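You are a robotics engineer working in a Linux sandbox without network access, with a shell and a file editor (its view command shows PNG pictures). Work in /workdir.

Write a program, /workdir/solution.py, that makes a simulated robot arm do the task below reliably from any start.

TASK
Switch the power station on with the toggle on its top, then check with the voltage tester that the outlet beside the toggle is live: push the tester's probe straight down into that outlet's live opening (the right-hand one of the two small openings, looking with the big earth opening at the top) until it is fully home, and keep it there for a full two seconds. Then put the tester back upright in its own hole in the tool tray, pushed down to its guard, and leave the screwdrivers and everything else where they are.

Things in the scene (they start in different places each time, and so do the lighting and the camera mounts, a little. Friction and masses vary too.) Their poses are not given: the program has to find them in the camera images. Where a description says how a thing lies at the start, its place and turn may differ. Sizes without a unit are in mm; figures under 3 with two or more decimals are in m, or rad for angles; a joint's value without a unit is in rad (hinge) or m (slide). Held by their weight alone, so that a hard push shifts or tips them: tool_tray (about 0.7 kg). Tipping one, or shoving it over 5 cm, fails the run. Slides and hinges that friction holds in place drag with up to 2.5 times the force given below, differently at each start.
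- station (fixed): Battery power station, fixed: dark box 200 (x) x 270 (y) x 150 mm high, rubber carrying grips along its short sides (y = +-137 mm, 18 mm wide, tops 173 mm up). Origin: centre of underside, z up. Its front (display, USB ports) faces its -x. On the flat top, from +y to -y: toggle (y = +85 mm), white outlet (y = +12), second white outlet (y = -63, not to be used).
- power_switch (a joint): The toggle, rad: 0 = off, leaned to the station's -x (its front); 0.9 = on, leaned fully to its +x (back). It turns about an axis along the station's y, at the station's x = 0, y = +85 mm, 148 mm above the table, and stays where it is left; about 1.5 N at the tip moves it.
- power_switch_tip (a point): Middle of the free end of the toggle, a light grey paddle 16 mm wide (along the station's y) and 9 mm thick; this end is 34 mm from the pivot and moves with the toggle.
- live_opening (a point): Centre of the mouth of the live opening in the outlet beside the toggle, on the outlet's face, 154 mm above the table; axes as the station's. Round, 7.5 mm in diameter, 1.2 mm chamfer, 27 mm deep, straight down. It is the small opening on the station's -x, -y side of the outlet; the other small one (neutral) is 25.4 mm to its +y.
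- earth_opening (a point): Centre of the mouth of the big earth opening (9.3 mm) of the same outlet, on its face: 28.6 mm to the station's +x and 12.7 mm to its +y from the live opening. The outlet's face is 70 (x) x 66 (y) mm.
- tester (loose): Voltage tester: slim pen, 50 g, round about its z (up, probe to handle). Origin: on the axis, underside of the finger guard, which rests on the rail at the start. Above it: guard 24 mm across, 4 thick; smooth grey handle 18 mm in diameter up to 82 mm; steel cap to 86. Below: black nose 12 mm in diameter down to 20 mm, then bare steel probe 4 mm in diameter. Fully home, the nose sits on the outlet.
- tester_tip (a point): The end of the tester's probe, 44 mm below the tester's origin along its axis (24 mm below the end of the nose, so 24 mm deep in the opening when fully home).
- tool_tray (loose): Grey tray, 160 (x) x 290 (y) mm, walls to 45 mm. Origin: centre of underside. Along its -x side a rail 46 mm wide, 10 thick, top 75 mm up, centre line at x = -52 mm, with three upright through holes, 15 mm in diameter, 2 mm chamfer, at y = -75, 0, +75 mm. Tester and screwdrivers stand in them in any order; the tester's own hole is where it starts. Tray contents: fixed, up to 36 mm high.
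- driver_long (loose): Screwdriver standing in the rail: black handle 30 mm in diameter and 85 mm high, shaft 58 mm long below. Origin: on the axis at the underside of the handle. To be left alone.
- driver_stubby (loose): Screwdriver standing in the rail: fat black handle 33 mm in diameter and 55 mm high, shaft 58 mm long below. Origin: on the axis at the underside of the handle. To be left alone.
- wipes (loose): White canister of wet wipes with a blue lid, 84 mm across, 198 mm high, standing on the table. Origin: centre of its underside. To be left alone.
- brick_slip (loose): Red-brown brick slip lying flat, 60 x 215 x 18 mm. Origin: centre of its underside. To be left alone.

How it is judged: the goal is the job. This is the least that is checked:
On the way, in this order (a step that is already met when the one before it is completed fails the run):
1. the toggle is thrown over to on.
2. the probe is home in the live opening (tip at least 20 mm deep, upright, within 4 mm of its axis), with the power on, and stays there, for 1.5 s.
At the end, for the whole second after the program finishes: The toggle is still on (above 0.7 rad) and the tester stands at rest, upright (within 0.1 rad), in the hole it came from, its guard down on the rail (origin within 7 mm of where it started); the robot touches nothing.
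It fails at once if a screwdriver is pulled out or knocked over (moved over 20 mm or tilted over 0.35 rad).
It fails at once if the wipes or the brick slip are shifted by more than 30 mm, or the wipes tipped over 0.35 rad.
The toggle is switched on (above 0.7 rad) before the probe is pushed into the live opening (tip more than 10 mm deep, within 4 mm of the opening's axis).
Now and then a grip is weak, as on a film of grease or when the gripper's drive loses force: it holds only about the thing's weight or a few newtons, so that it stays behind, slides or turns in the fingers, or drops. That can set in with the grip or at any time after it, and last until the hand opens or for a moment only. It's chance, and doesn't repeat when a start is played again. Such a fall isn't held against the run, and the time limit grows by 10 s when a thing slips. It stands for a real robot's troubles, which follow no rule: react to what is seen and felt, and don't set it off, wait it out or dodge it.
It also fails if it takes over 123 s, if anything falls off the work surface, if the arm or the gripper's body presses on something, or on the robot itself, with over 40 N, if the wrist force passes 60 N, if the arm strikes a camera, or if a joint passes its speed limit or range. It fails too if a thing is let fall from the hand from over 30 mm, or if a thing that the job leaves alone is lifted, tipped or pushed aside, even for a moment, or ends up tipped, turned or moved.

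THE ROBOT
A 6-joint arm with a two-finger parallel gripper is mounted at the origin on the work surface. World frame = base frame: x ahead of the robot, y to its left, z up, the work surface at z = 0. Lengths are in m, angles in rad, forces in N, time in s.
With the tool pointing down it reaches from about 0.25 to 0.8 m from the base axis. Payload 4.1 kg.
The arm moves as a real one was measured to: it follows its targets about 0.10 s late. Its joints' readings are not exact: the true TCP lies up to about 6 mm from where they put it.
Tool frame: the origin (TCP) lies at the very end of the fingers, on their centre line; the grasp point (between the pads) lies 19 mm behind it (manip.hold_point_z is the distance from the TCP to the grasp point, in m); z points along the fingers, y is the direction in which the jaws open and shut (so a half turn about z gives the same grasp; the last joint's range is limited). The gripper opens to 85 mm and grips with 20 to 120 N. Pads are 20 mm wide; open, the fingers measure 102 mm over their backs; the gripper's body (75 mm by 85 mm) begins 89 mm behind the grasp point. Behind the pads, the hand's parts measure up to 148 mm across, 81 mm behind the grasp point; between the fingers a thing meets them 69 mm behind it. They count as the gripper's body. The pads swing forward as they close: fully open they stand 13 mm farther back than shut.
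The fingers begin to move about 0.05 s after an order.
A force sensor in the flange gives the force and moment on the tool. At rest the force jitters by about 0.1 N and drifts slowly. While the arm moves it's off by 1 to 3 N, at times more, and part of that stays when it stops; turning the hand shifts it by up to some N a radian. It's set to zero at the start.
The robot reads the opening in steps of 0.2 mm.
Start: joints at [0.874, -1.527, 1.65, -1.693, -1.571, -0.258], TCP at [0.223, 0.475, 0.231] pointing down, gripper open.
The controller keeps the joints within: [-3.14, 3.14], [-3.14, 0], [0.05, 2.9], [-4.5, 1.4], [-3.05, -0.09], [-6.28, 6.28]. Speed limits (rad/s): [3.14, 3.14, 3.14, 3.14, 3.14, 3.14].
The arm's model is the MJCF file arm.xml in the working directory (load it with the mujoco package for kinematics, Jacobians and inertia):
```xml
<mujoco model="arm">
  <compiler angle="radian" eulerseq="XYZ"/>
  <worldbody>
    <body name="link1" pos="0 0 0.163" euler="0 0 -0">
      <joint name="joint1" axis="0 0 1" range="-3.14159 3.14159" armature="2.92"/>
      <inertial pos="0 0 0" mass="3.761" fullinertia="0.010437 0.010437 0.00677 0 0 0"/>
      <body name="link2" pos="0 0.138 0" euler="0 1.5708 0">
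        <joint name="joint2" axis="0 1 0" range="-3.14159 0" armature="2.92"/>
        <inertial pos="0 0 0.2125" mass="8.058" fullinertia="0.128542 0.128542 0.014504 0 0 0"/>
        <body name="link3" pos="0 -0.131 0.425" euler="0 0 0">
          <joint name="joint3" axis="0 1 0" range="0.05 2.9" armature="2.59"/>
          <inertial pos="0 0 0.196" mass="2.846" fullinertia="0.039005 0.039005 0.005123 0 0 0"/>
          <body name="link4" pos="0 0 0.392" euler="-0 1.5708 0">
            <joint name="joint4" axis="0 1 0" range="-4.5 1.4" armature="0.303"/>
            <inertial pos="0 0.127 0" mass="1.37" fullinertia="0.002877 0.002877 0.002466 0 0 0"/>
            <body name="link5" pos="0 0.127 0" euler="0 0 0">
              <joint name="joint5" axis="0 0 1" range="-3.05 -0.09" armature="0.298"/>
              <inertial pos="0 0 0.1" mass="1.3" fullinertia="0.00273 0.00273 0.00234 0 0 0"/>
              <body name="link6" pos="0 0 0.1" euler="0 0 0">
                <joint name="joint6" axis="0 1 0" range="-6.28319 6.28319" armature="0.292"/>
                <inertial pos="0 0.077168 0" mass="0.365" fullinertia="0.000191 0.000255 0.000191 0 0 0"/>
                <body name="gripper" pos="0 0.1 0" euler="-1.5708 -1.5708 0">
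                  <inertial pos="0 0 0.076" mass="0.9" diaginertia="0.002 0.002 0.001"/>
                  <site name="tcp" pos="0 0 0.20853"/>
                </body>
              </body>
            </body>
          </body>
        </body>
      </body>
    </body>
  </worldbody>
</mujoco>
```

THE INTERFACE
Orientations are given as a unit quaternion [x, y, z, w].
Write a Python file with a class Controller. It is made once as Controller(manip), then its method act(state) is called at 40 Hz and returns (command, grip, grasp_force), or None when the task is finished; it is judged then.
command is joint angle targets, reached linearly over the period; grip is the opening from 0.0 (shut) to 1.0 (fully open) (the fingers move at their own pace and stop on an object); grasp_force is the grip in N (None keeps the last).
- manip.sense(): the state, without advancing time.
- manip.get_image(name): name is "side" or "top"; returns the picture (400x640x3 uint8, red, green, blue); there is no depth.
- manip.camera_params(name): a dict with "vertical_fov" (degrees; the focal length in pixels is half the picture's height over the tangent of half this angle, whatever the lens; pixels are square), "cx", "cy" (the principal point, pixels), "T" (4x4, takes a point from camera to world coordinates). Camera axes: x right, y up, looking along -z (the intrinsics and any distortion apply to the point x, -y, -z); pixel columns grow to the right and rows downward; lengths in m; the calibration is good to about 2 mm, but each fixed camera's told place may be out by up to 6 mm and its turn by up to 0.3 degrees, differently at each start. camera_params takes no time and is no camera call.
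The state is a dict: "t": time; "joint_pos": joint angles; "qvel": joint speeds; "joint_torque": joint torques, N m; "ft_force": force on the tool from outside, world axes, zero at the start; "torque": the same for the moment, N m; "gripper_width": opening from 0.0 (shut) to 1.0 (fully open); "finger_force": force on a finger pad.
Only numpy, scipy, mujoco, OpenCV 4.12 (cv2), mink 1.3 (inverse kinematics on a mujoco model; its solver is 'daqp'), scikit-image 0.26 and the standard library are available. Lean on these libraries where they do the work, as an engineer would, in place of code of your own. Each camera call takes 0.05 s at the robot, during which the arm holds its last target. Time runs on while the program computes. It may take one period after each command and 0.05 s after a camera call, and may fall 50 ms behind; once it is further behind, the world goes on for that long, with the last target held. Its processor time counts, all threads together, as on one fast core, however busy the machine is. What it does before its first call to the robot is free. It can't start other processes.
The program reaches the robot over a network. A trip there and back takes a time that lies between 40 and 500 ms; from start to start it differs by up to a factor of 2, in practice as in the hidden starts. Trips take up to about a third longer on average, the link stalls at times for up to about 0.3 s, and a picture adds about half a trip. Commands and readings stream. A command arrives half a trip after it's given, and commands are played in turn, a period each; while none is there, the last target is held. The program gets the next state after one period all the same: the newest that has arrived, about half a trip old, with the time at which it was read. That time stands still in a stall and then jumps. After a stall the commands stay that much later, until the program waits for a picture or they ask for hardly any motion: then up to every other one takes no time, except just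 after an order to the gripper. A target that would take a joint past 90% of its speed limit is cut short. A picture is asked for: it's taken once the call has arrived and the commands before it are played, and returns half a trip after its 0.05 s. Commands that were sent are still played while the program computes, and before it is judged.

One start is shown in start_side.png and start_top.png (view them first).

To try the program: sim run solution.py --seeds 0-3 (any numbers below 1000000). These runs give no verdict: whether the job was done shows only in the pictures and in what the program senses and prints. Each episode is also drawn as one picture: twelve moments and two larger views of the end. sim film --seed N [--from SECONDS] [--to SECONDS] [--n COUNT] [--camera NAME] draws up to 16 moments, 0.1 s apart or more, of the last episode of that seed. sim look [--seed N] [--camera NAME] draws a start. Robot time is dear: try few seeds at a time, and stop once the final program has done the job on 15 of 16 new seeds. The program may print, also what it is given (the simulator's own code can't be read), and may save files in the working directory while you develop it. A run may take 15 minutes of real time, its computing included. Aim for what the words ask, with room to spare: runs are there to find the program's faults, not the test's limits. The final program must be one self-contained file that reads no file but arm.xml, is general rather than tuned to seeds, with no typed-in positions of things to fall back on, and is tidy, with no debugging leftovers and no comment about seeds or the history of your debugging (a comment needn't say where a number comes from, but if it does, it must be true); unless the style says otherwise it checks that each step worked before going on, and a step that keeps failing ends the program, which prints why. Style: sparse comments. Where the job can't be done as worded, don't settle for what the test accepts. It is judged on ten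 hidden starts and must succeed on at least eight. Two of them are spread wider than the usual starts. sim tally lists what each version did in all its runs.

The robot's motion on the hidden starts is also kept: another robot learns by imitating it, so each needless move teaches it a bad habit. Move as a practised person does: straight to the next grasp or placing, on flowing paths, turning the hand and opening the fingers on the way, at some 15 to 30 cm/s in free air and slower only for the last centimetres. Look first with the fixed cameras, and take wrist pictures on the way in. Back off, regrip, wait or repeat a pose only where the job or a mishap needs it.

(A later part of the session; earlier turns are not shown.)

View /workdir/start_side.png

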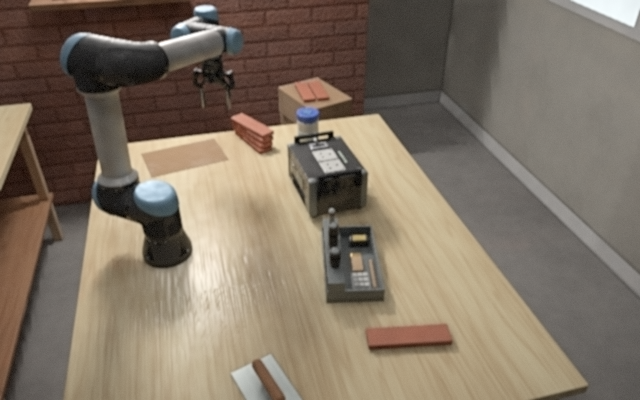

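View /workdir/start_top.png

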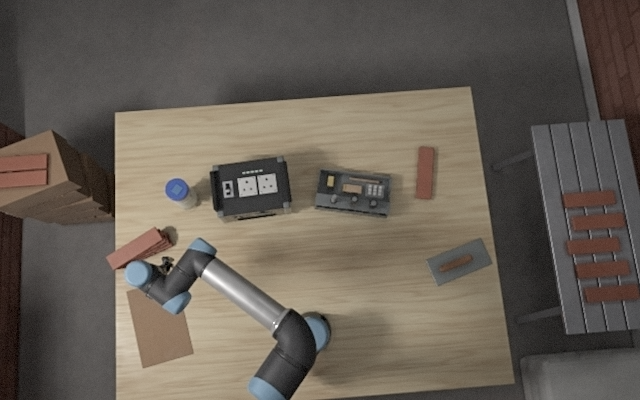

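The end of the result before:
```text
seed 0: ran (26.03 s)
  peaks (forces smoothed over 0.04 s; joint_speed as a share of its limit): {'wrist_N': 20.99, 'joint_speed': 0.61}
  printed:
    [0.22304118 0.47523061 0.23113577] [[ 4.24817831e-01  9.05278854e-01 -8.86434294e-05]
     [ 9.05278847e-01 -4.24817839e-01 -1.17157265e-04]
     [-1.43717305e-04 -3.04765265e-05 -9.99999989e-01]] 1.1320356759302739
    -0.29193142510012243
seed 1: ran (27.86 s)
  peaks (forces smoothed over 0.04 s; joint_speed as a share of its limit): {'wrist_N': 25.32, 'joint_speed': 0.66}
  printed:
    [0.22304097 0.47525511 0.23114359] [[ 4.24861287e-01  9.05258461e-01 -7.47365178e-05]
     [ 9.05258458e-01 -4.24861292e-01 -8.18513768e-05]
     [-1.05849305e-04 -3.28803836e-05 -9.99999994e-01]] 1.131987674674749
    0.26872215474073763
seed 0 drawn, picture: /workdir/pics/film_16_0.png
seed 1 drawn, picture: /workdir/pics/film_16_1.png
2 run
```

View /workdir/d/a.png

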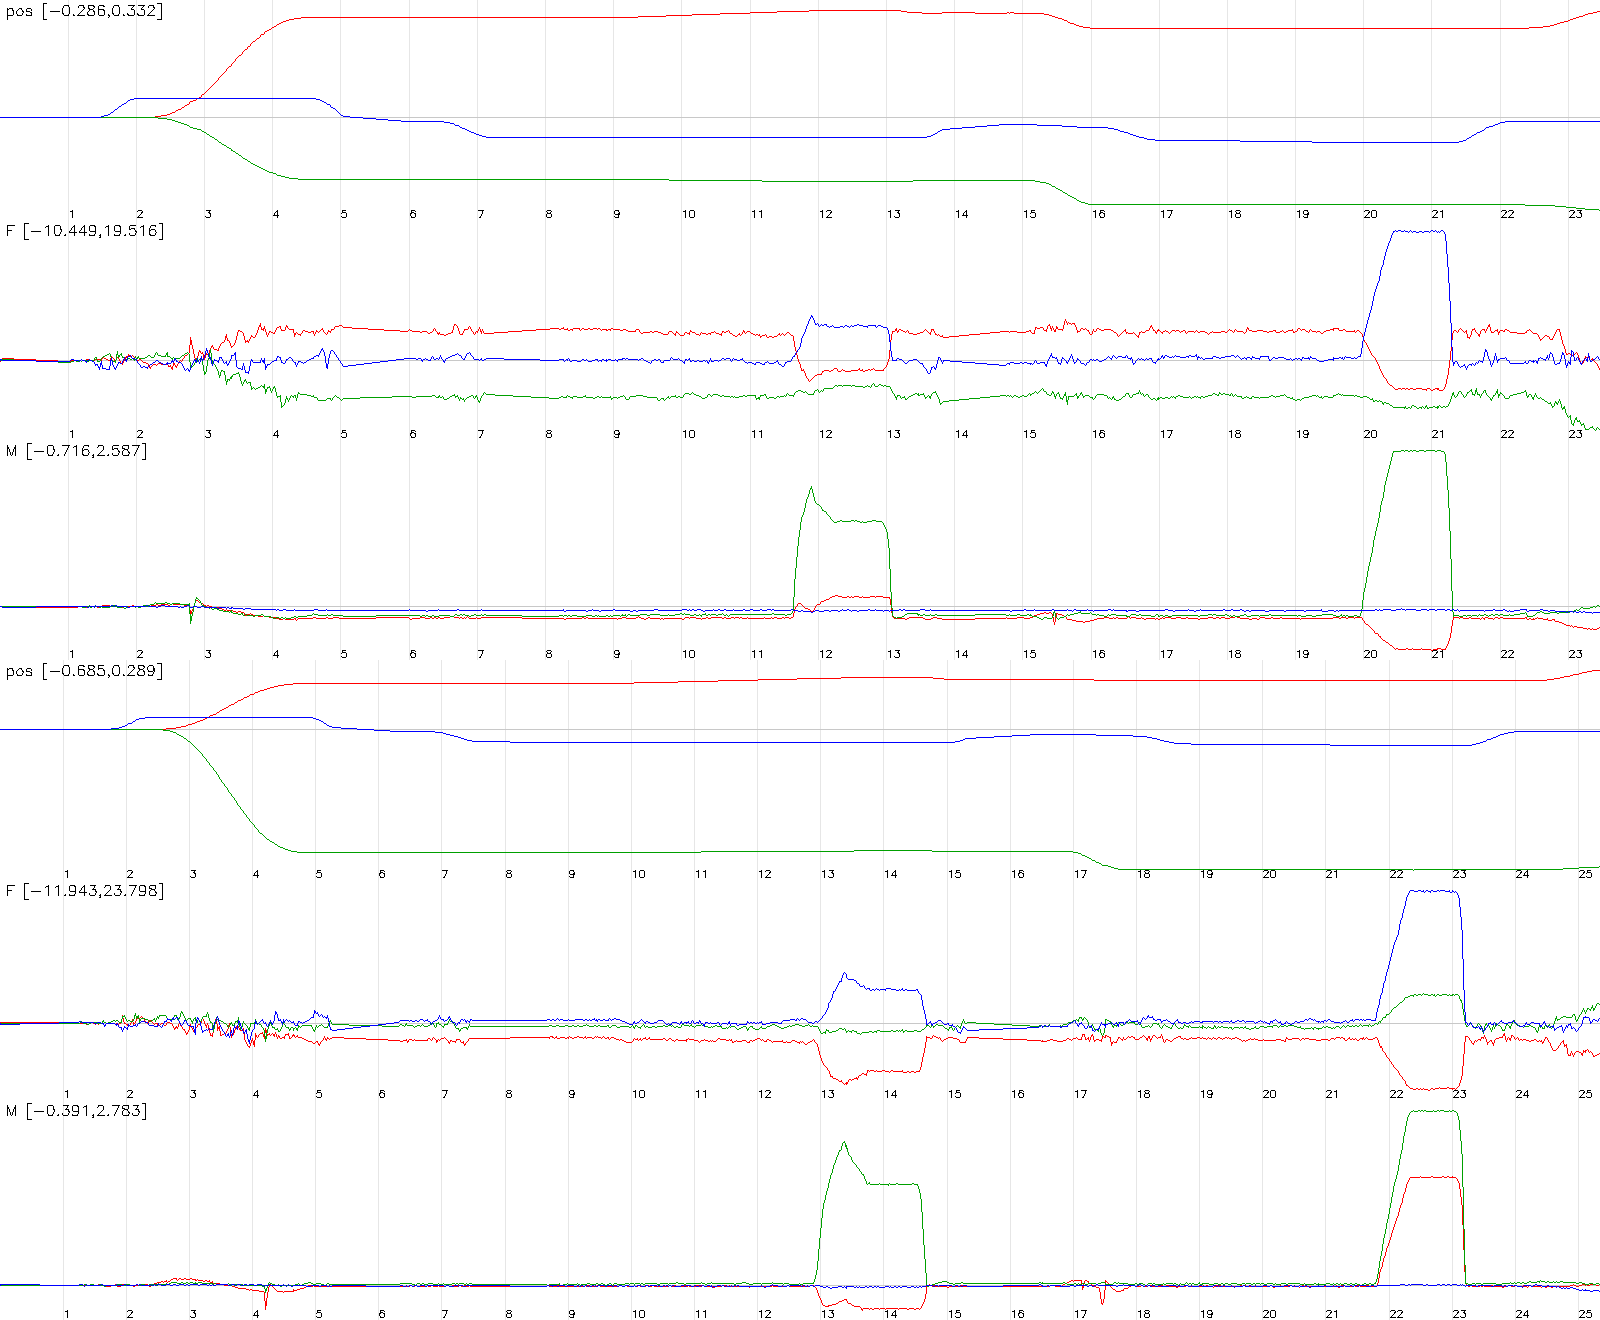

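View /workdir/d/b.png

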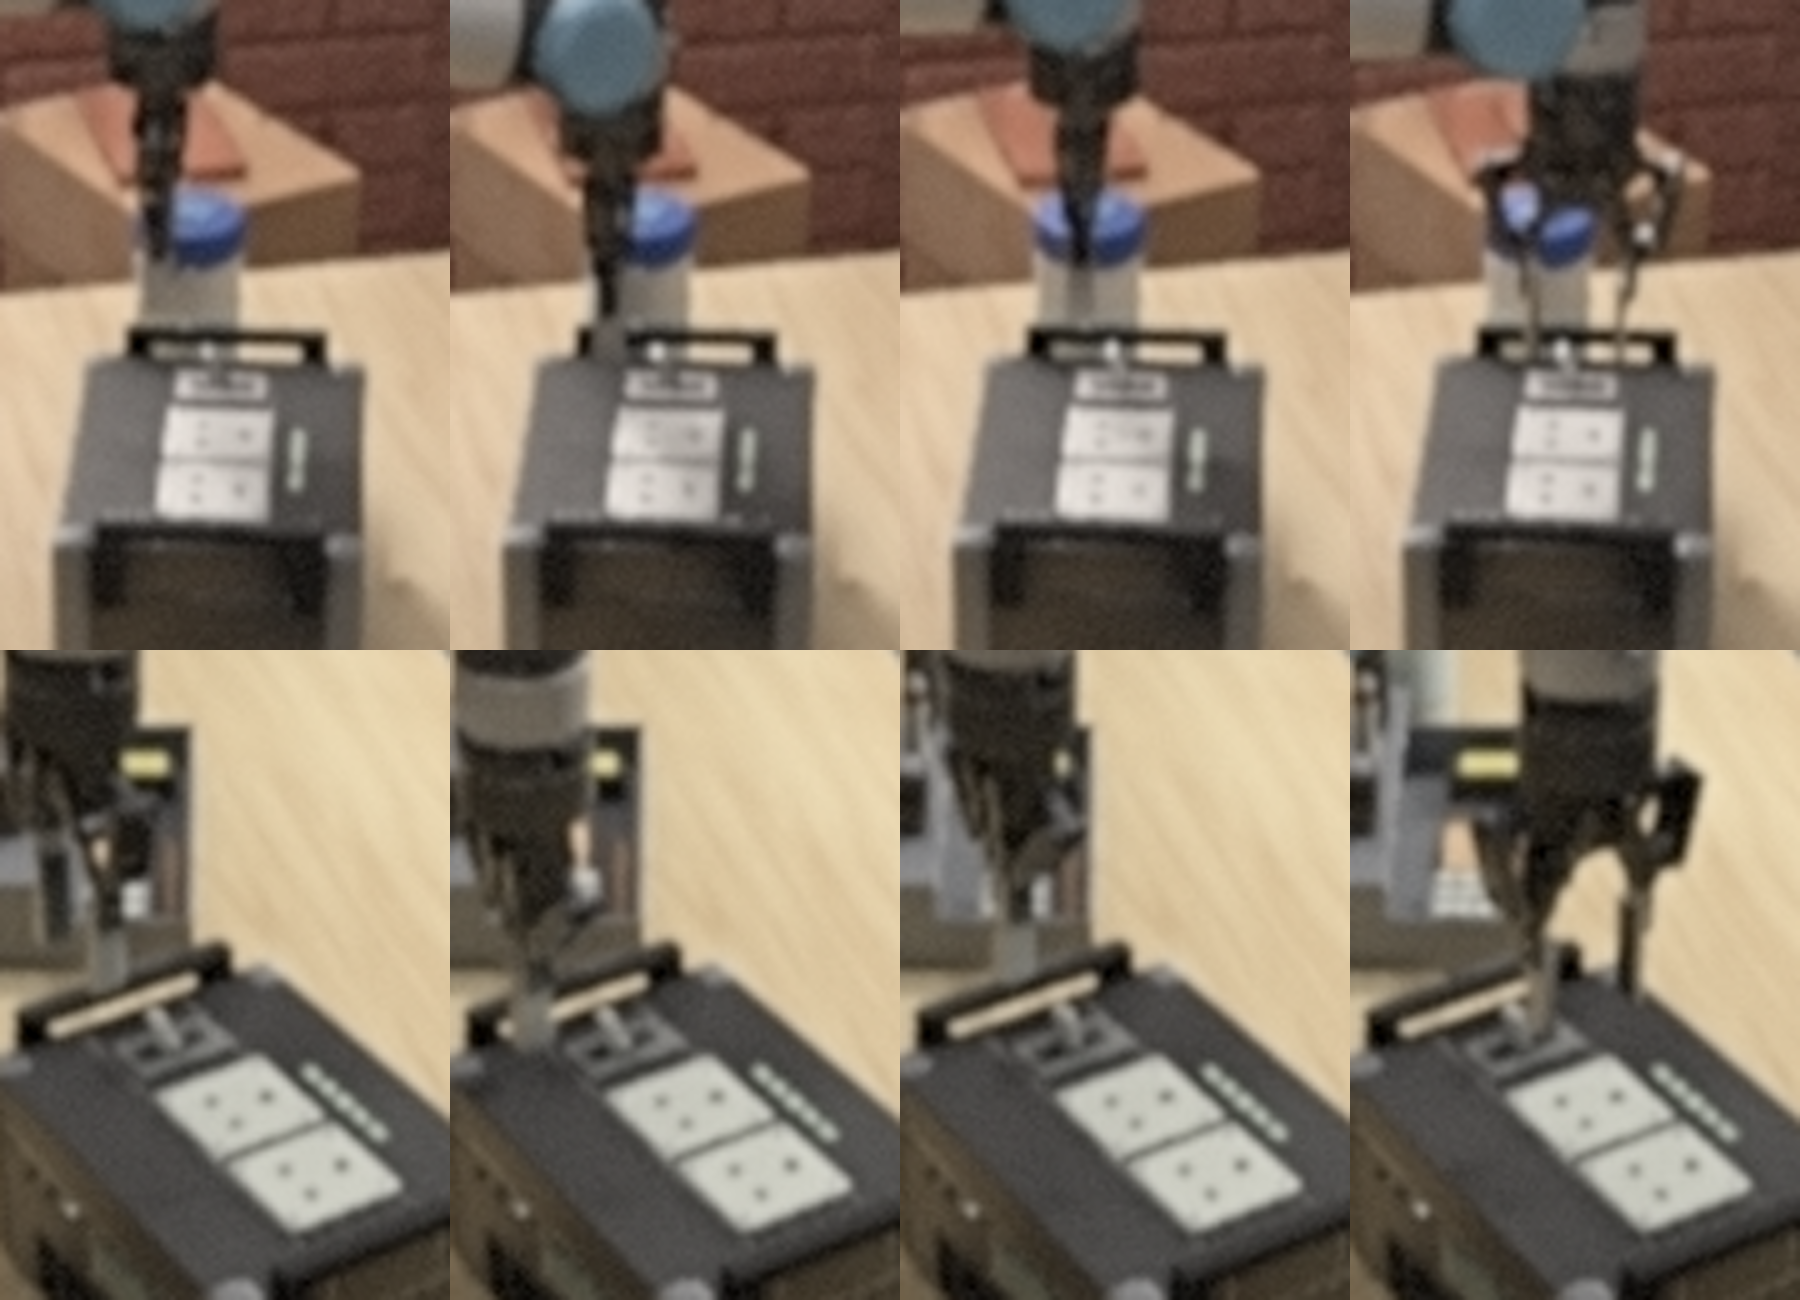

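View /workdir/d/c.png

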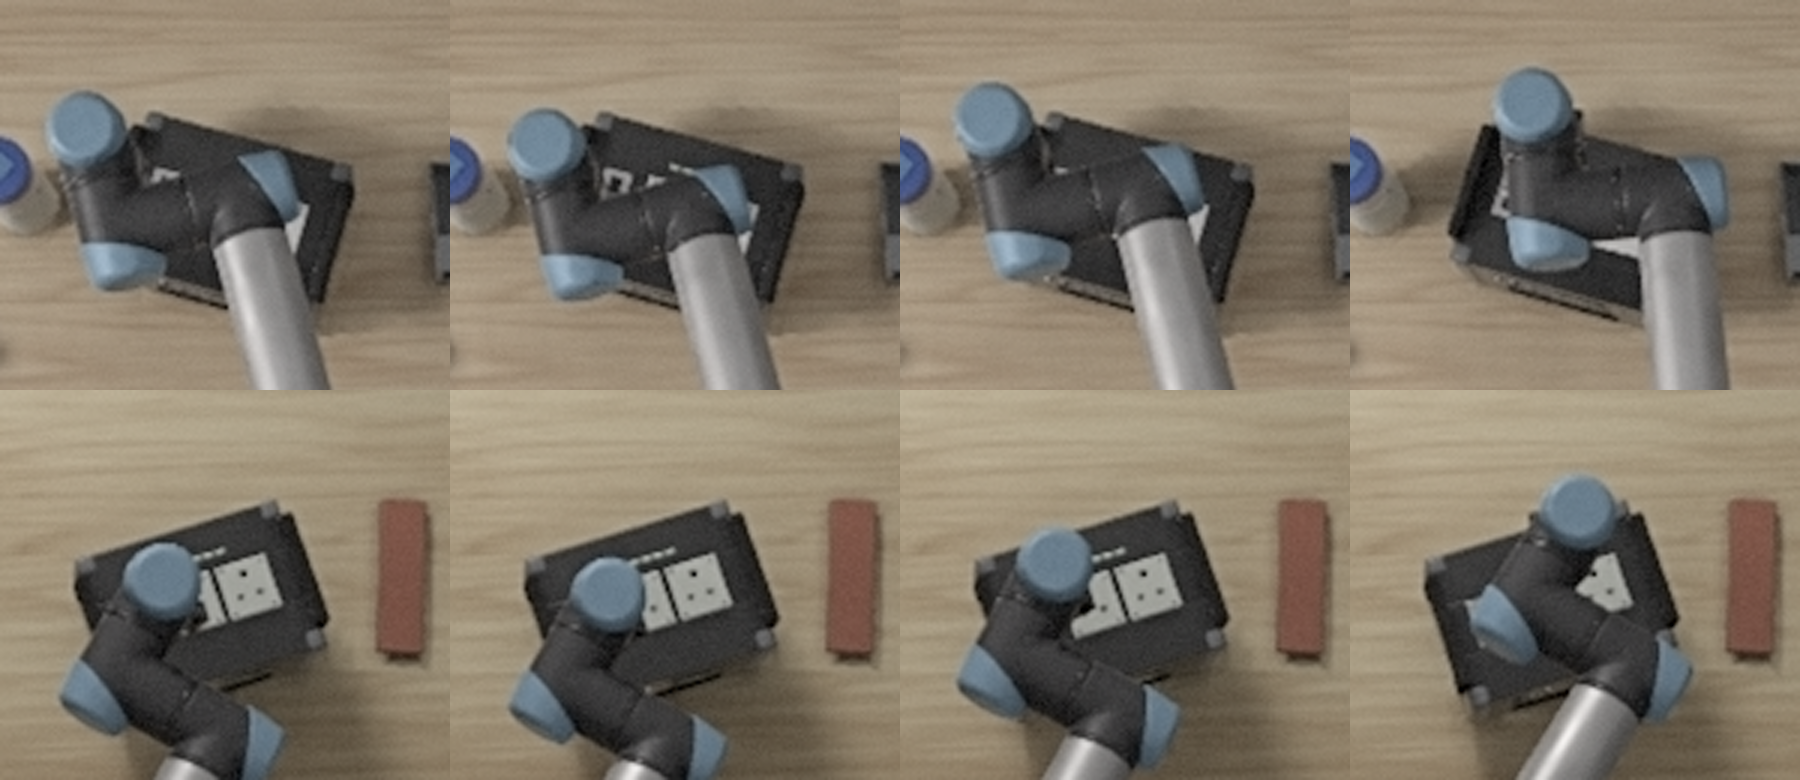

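```bash
cd /workdir; cat > vis.py <<'E'
import cv2, numpy as np
from scipy.optimize import least_squares
from scipy.special import expit
MM=1e-3
def turn(a):
    c,s=np.cos(a),np.sin(a); return np.array([[c,-s,0],[s,c,0],[0,0,1.]])
def place(pose,pts):
    return np.asarray(pts)@turn(pose[2]).T+[pose[0],pose[1],0]
def box(x0,x1,y0,y1,*zs):
    return MM*np.array([(x,y,z) for x in (x0,x1) for y in (y0,y1) for z in zs],float)
def rod(x,y,d,*zs):
    a=np.arange(12)*np.pi/6
    return MM*np.vstack([np.c_[x+d/2*np.cos(a),y+d/2*np.sin(a),np.full(12,z)] for z in zs])
class Camera:
    def __init__(s,P,blur):
        s.R,s.pos=P['T'][:3,:3],P['T'][:3,3]; s.f=200/np.tan(np.radians(P['vertical_fov'])/2); s.c=np.array([P['cx'],P['cy']]); s.blur=blur
    def project(s,X):
        c=(np.asarray(X)-s.pos)@s.R
        return s.c+s.f*c[...,:2]*[1,-1]/-c[...,2:]
    def window(s,X,pad):
        uv=s.project(X); lo=np.maximum(uv.min(0)-pad,0).astype(int); hi=np.minimum(uv.max(0)+pad+1,(640,400)).astype(int)
        return np.s_[lo[1]:hi[1],lo[0]:hi[0]]
    def render(s,win,layers):
        h,w=win[0].stop-win[0].start,win[1].stop-win[1].start
        names=list(dict.fromkeys(n for n,_ in layers)); out=np.zeros((len(names),h,w),'f4')
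        for n,X in layers:
            uv=(s.project(X)-(win[1].start,win[0].start)).astype('f4')
            P=cv2.convexHull(uv)[:,0]
            lo=np.maximum(P.min(0)-1,0).astype(int); hi=np.minimum(P.max(0)+2,(w,h)).astype(int)
            if (hi<=lo).any(): continue
            e=np.roll(P,-1,0)-P; nrm=np.c_[-e[:,1],e[:,0]]/(np.linalg.norm(e,axis=1)[:,None]+1e-9)
            u=np.arange(2*lo[0],2*hi[0],dtype='f4')/2-.25; v=np.arange(2*lo[1],2*hi[1],dtype='f4')/2-.25
            d=((nrm[:,0,None]*(u-P[:,0,None]))[:,None,:]+(nrm[:,1,None]*(v-P[:,1,None]))[:,:,None]).min(0)
            a=cv2.resize(np.clip(2*d+.5,0,1),tuple(hi-lo),interpolation=cv2.INTER_AREA)
            sub=out[:,lo[1]:hi[1],lo[0]:hi[0]]; sub*=1-a; sub[names.index(n)]+=a
        return np.dstack([cv2.GaussianBlur(o,(0,0),s.blur) for o in out])
def detail(im):
    return im-cv2.GaussianBlur(im,(0,0),2.5).reshape(im.shape)
def misfit(cam,img,win,layers,full=False):
    A=detail(cam.render(win,layers)); A=A.reshape(-1,A.shape[2]); b=detail(img[win]).reshape(-1,3)
    col=np.linalg.solve(A.T@A+1e-3*np.eye(A.shape[1]),A.T@b)
    r=b-A@col
    if full: return b,A@col,col
    return r.ravel().astype(float)
def fit(f,x0,step,n=8):
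    x=np.array(x0,float); step=np.array(step)
    for _ in range(n):
        r=f(x); J=np.stack([f(x+d)-r for d in np.diag(step)],1)
        w=1/(1+(r/(2*np.std(r)))**2)
        dx=np.linalg.solve(J.T@(J*w[:,None])+1e-3*np.eye(len(x)),-J.T@(w*r)); x+=dx*step
        if abs(dx).max()<.15: break
    return x,np.std(r)
def station(g=(0,)*20):
    L=[('bezel',box(-32-g[0],32+g[0],65-g[1],105+g[1],152+g[2])),('slot',box(-21-g[3],21+g[3],77-g[4],93+g[4],152+g[2]))]
    for y in (12,-63):
        L+=[(f'face',box(-36-g[5],36+g[5],y-34-g[6],y+34+g[6],154))]
        L+=[('hole',rod(-10.5+g[7]+dx,y+dy,d,154)) for dx,dy,d in((0,-12.7,8.5),(0,12.7,8.5),(28.6,0,10.3))]
    L+=[('lamps',box(50+g[8],58+g[9],-52+g[10],27+g[11],151))]
    L+=[('toggle',np.vstack([box(-6,2,77,93,152),box(-19,-11,77,93,178)]))]
    return L
G0=np.array([13,58,81,107,36, 3,36,-35,42,20, 3,46,-65,-84,-104,7,20, 57,67,-98,18,12, 0,50,-120,-48,12, 0,0.])
def tray(g=G0,order=None):
    L=[('wall',box(-80,80,-145,145,0,45)),('rim',box(-80,80,-145,145,45)),('floor',box(-76+g[27],76-g[27],-141+g[27],141-g[27],45)),
       ('tape',box(*g[0:5])),('block',box(*g[5:10])),('pack',box(*g[22:27]))]
    L+=[('cells',box(g[10],g[11],y-g[15],y+g[15],g[16])) for y in g[12:15]]
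    L+=[('pencil',box(*g[17:22])),('gap',box(-75,-29,-145-g[28],145+g[28],45,75)),('rail',box(-75,-29,-145-g[28],145+g[28],75))]
    for y,k in zip((75,0,-75),order or ()):
        if k=='t': L+=[('guard',rod(-52,y,24,75,79)),('pen',rod(-52,y,18,79,157)),('cap',rod(-52,y,16,161))]
        else:
            d,h=(30,160) if k=='l' else (33,130)
            L+=[('handle',rod(-52,y,d,78,h-5)),('end',rod(-52,y,d*.62,h))]
    return L
def placed(pose,L): return [(n,place(pose,X)) for n,X in L]
E
cat > t1.py <<'E'
import pickle,time,itertools
from vis import *
poses=pickle.load(open('d/poses.pkl','rb'));V=[];W=[];res=[]
def show(cam,im,win,L,size):
    b,m,_=misfit(cam,im,win,L,True);sh=im[win].shape
    return np.hstack([cv2.resize(x[:,:,::-1],size,interpolation=cv2.INTER_CUBIC) for x in(im[win],128+3*(b-m).reshape(sh))])
for k in range(14):
    P,I,_=pickle.load(open(f'd/g{k}.pkl','rb'));top=Camera(P['top'],.6);side=Camera(P['side'],.9)
    it,is_=I['top'][0].astype('f4'),I['side'][0].astype('f4');t0=time.time()
    S=station();p,p2,q=poses[k];st=[3e-4,3e-4,3e-3]
    win=top.window(place(p,box(-45,62,-105,110,154)),2)
    a,ra=fit(lambda x:misfit(top,it,win,placed(x,S)),p,st)
    win=side.window(place(p2,box(-45,62,-105,100,154)),2)
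    b,rb=fit(lambda x:misfit(side,is_,win,placed([*x,a[2]],S)),p2[:2],st[:2])
    V.append(show(side,is_,win,placed([*b,a[2]],S),(220,220)))
    win=top.window(place(q,box(-80,80,-145,145,0,75)),3)
    c,rc=fit(lambda x:misfit(top,it,win,placed(x,tray())),q,st,15)
    sc={''.join(o):np.sum(misfit(top,it,win,placed(c,tray(G0,o)))**2)/1e3 for o in itertools.permutations('tls')}
    o=min(sc,key=sc.get);c2,rc=fit(lambda x:misfit(top,it,win,placed(x,tray(G0,o))),c,st)
    W.append(show(top,it,win,placed(c2,tray(G0,o)),(330,250)))
    print(k,((a-p)*1e3).round(1),((b-p2[:2])*1e3).round(1),((c-q)*1e3).round(1),((c2-c)*1e3).round(1),np.round([ra,rb,rc],1),o,[round(sc[x]-sc[o]) for x in sc],round(time.time()-t0,2));res.append((a,b,c2,o))
pickle.dump(res,open('d/res.pkl','wb'))
for X,fn,n in((V,'a',4),(W,'b',3)):
    X+=[X[0]*0]*(-len(X)%n);cv2.imwrite(f'd/{fn}.png',np.vstack([np.hstack(X[i:i+n]) for i in range(0,len(X),n)]).clip(0,255).astype('u1'))
E
OMP_NUM_THREADS=1 python t1.py
```

View /workdir/d/a.png

View /workdir/d/b.png

```text
0 [ 0.6  0.1 -3.2] [ 1.2 -0.3] [ 0.5 -0.9 -3.3] [ 0.   0.2 -0.7] [ 9.5 11.8  8.3] tsl [83, 0, 108, 27, 81, 75] 0.18
1 [ 0.1  0.  -2.5] [0.  0.5] [ 2.2  2.6 -8.8] [ 0.  -0.2  1.1] [10.6 11.7  9.7] lts [75, 160, 0, 167, 130, 176] 0.16
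2 [0.3 0.2 0. ] [0.6 1. ] [-0.   1.9 -3.3] [ 0.3 -0.  -2.2] [9.7 9.  9.6] stl [142, 128, 140, 114, 0, 34] 0.17
3 [ 0.3  0.2 -0.6] [0.4 1.5] [ 0.5 -0.  -4.7] [ 0.   0.1 -0.7] [ 9.9 15.8  7.7] tls [0, 93, 6, 99, 72, 84] 0.13
4 [ 0.4  0.2 -1.7] [1.4 1.1] [ 0.   0.6 -5.8] [ 0.   0.  -1.1] [10.3 10.9  7.1] tsl [57, 0, 72, 12, 67, 63] 0.13
5 [ 0.3  0.2 -2. ] [-0.1  1.5] [  0.9   2.3 -16. ] [ 0.2 -0.2 -0.1] [ 9.5  9.5 10.9] slt [80, 93, 101, 108, 42, 0] 0.15
6 [ 0.3  0.1 -1. ] [ 0.4 -0.9] [ -1.4   0.7 -10.9] [ 0.1  0.2 -1.6] [7.5 9.2 6.8] tls [0, 53, 21, 81, 61, 65] 0.18
7 [ 0.4  0.3 -3.2] [0.9 0.9] [-0.6  1.1 -8.6] [0.1 0.1 0.2] [ 9.9 12.   8.4] tls [0, 147, 31, 159, 121, 121] 0.14
8 [ 0.3  0.2 -1.3] [1.  1.1] [ 0.5  0.6 -4. ] [-0.1  0.1 -0.9] [9.1 7.9 8.8] stl [86, 68, 77, 67, 0, 7] 0.11
9 [ 0.2  0.2 -1.2] [-0.1  0.3] [ 1.4  0.  -5.1] [-0.   0.1 -0.3] [10.1 11.2  8.6] tls [0, 165, 61, 195, 187, 167] 0.14
10 [0.3 0.2 0.3] [1.3 0. ] [ -0.7   0.1 -13. ] [ 0.1  0.1 -0.9] [7.7 6.5 6.6] tsl [54, 0, 59, 15, 42, 39] 0.13
11 [ 0.2  0.1 -2.8] [0.1 1. ] [  1.3   1.7 -15.1] [ 0.1 -0.2  1. ] [9.3 8.4 9.6] tls [0, 68, 62, 100, 147, 137] 0.16
12 [ 0.4  0.3 -2.4] [0.6 0. ] [ 0.5  0.1 -6.5] [ 0.2  0.2 -0.6] [10.5 15.5  7.8] lst [68, 23, 66, 0, 96, 66] 0.14
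13 [ 0.3  0.2 -1.7] [0.1 1.7] [ 0.9  1.3 -8.6] [-0.1 -0.1  1. ] [ 8.4 13.8  9.1] lts [41, 115, 0, 116, 80, 113] 0.14
```

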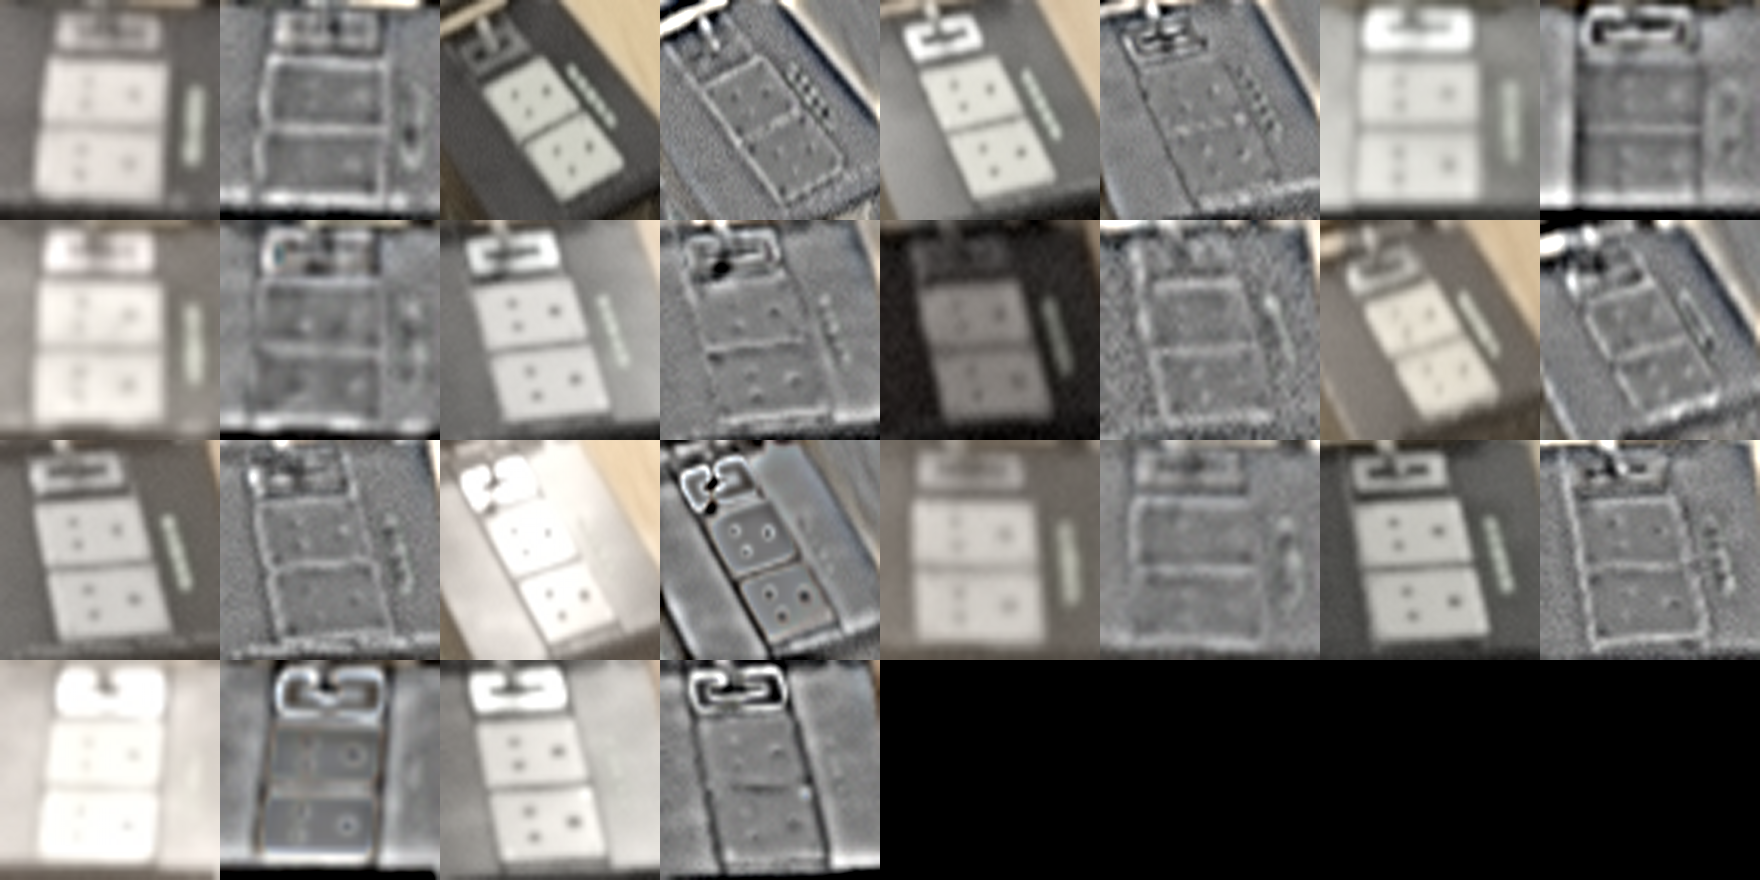

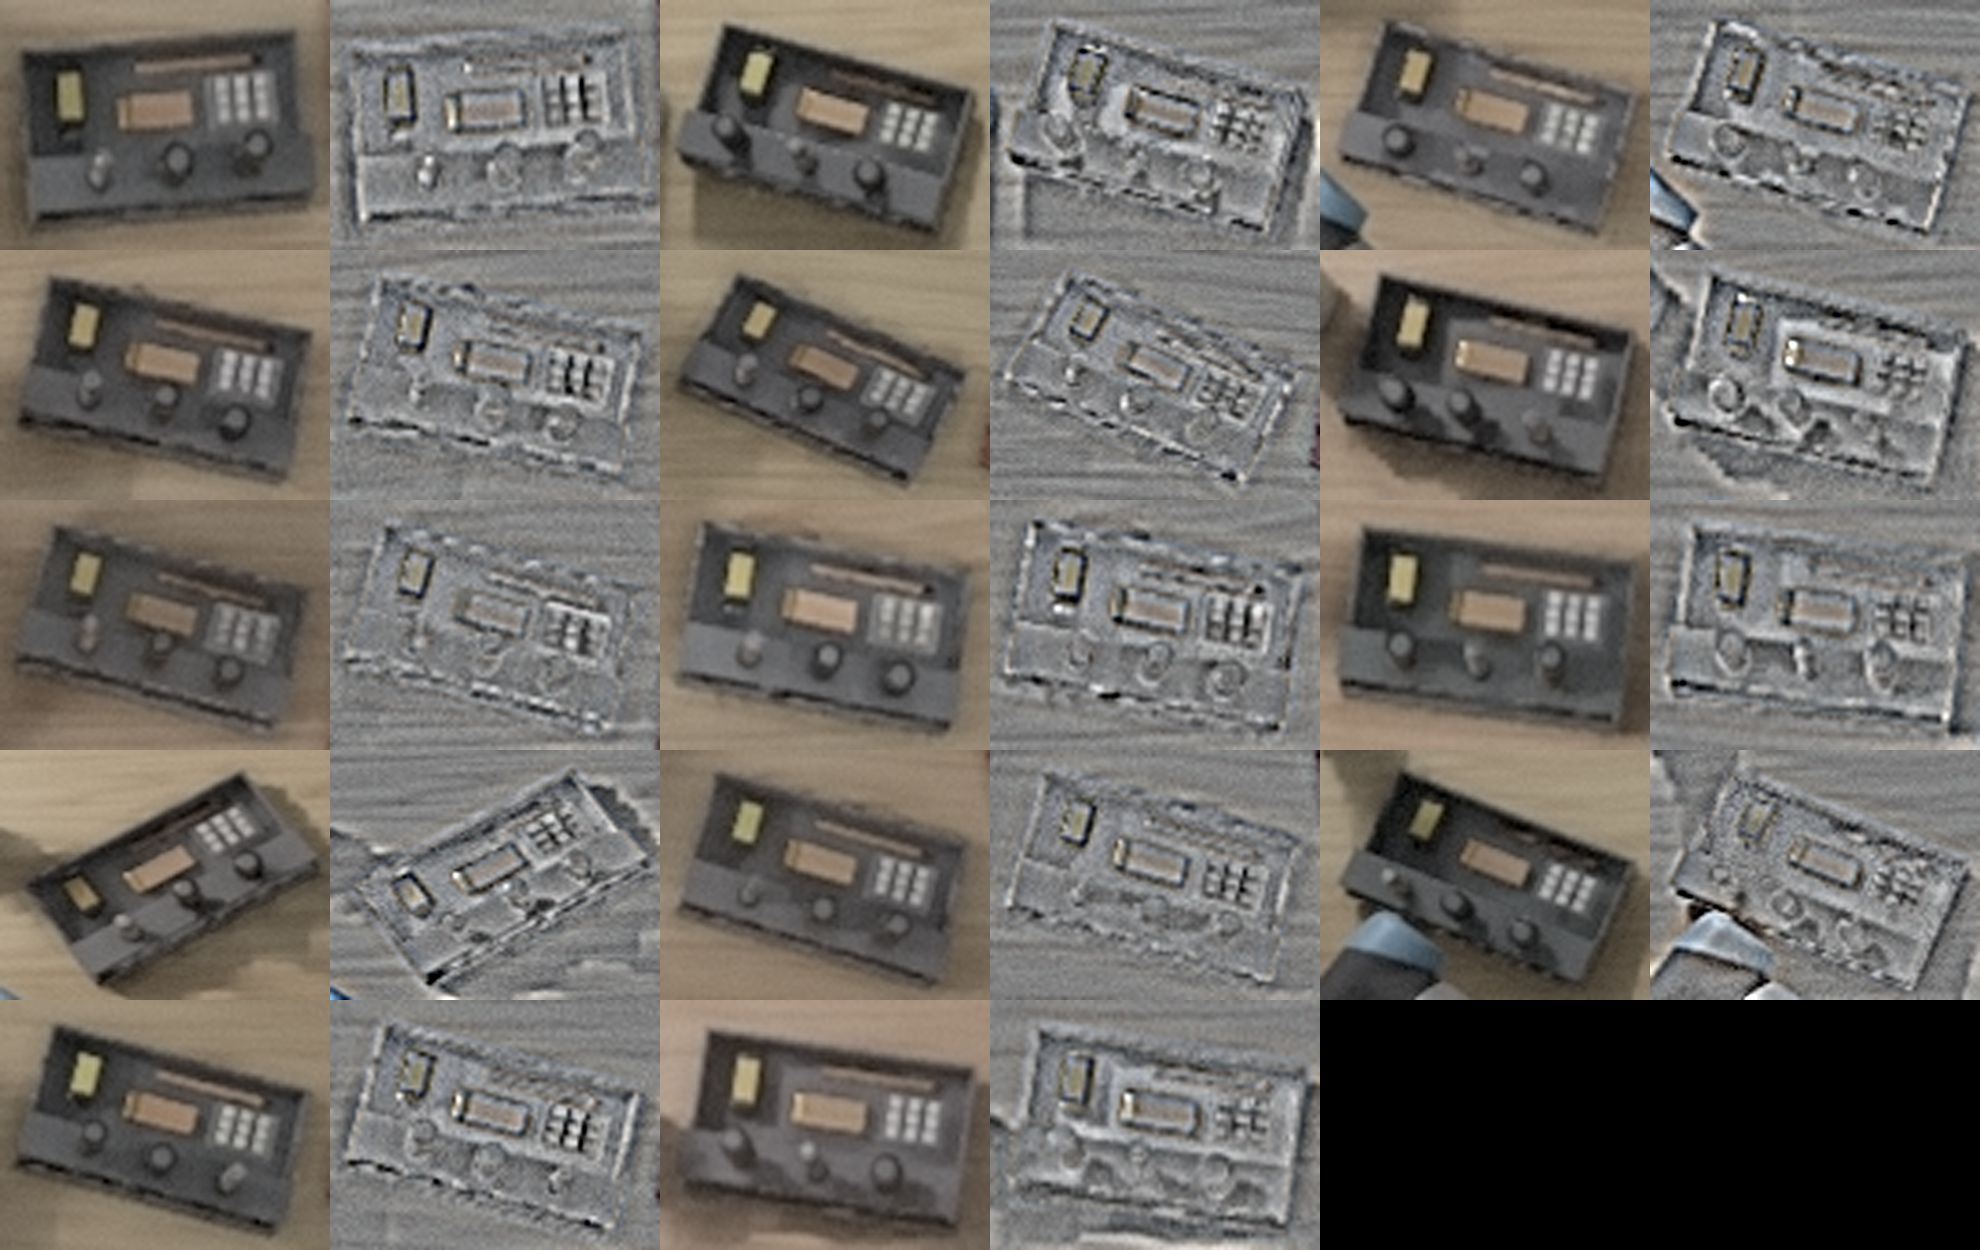

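```bash
cd /workdir; cat > t2.py <<'E'
import pickle,time,itertools
from vis import *
res=pickle.load(open('d/res.pkl','rb'))
G=np.array([14,58,81,107,36, 3,36,-35,42,20, 3,46,-65,-84,-104,7,20, 57,67,-98,18,12, 0,50,-120,-48,12, 0,0, 5,5, 30,18,4, 33,20,4, 16,  35.])
def tray(g,order):
    L=[('wall',box(-80,80,-145,145,0,45)),('rim',box(-80,80,-145,145,45)),('floor',box(-76+g[27],76-g[27],-141+g[27],141-g[27],45)),
       ('case',box(g[0]-g[29],g[1]+g[29],g[2]-g[30],g[3]+g[30],g[38])),('tape',box(*g[0:5])),('block',box(*g[5:10])),('pack',box(*g[22:27]))]
    L+=[('cells',box(g[10],g[11],y-g[15],y+g[15],g[16])) for y in g[12:15]]
    L+=[('pencil',box(*g[17:22])),('gap',box(-75,-29,-145-g[28],145+g[28],45,75)),('rail',box(-75,-29,-145-g[28],145+g[28],75))]
    for y,k in zip((75,0,-75),order or ()):
        if k=='t': L+=[('guard',rod(-52,y,24,75,79)),('pen',rod(-52,y,18,79,157)),('cap',rod(-52,y,g[37],161))]
        else:
            (d,e,dh),h=(g[31:34],160) if k=='l' else (g[34:37],130)
            L+=[('handle',rod(-52,y,d,78,h-dh)),('end',rod(-52,y,e,h))]
    return L
D=[]
for k in range(14):
    P,I,_=pickle.load(open(f'd/g{k}.pkl','rb'));top=Camera(P['top'],.55);it=np.mean(I['top'],0).astype('f4')
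    D.append((top,it,top.window(place(res[k][2],box(-80,80,-145,145,0,75)),3),res[k][3]))
X=np.array([r[2] for r in res]);st=np.array([3e-4,3e-4,3e-3]);n=len(G)
for it_ in range(8):
    H=np.eye(n+42)*30;b=np.zeros(n+42);tot=0
    for k,(top,im,win,o) in enumerate(D):
        f=lambda g,x:misfit(top,im,win,placed(x,tray(g,o)))
        r=f(G,X[k]);J=np.stack([f(G+d,X[k])-r for d in np.eye(n)*.4]+[f(G,X[k]+d)-r for d in np.diag(st)],1)
        w=1/(1+(r/16)**2);ix=np.r_[:n,n+3*k:n+3*k+3];H[np.ix_(ix,ix)]+=J.T@(J*w[:,None]);b[ix]-=J.T@(w*r);tot+=r.std()/14
    d=np.linalg.solve(H,b);G+=d[:n]*.4*1.3;X+=d[n:].reshape(-1,3)*st*1.3;print(tot)
print(G.round(1).tolist());print(((X-[r[2] for r in res])*1e3).round(1))
pickle.dump((G,X),open('d/G.pkl','wb'))
E
OMP_NUM_THREADS=1 python t2.py
cat > t3.py <<'E'
import pickle
from vis import *
res=pickle.load(open('d/res.pkl','rb'));G,X=pickle.load(open('d/G.pkl','rb'));V=[]
for k in range(14):
    P,I,_=pickle.load(open(f'd/g{k}.pkl','rb'));side=Camera(P['side'],.9)
    q=X[k].copy();q[:2]+=res[k][1]-res[k][0][:2]
    u,v=side.project(place(q,[-.052,0,.11])).astype(int)
    im=cv2.resize(I['side'][0][v-35:v+35,u-25:u+25,::-1],None,fx=5,fy=5,interpolation=cv2.INTER_CUBIC)
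    for y in(.075,0,-.075):
        cv2.circle(im,tuple(((side.project(place(q,[-.052,y,.16]))-(u-25,v-35)+.5)*5).astype(int).tolist()),2,(0,0,255))
    cv2.putText(im,f'{k} {res[k][3]}',(5,20),0,.6,(0,255,0));V.append(im)
cv2.imwrite('d/a.png',np.vstack([np.hstack(V[:7]),np.hstack(V[7:])]))
E
python t3.py
```

View /workdir/d/a.png

```text
8.199279437293164
7.768084212149933
7.702000937707149
7.681627669918397
7.672845861277376
7.668128613158477
7.665368619987479
7.66362141111747
[14.7, 57.7, 82.9, 107.4, 36.7, 5.7, 35.4, -32.6, 42.8, 19.2, 1.8, 44.1, -64.6, -84.5, -104.6, 6.5, 32.1, 57.1, 65.6, -98.7, 19.0, 17.6, -6.2, 49.1, -121.7, -47.6, 24.3, 0.5, -1.6, 9.4, 5.2, 26.8, 18.2, -1.6, 30.9, 20.3, -2.5, 15.9, 24.4]
[[-0.5  0.4 -3.5]
 [-1.  -0.9 -1.3]
 [-0.3 -0.8 -1.2]
 [-0.5  0.4 -2. ]
 [-0.4  0.2 -2.9]
 [-0.6 -1.2 -0.2]
 [ 0.1  0.  -0.3]
 [-0.2 -0.1 -1.5]
 [-1.  -0.5 -2.9]
 [-0.8 -0.3 -1.2]
 [-0.2  0.8 -2. ]
 [-0.6 -1.  -0.3]
 [-0.5  0.1 -2. ]
 [-0.7 -0.6 -2.4]]
```

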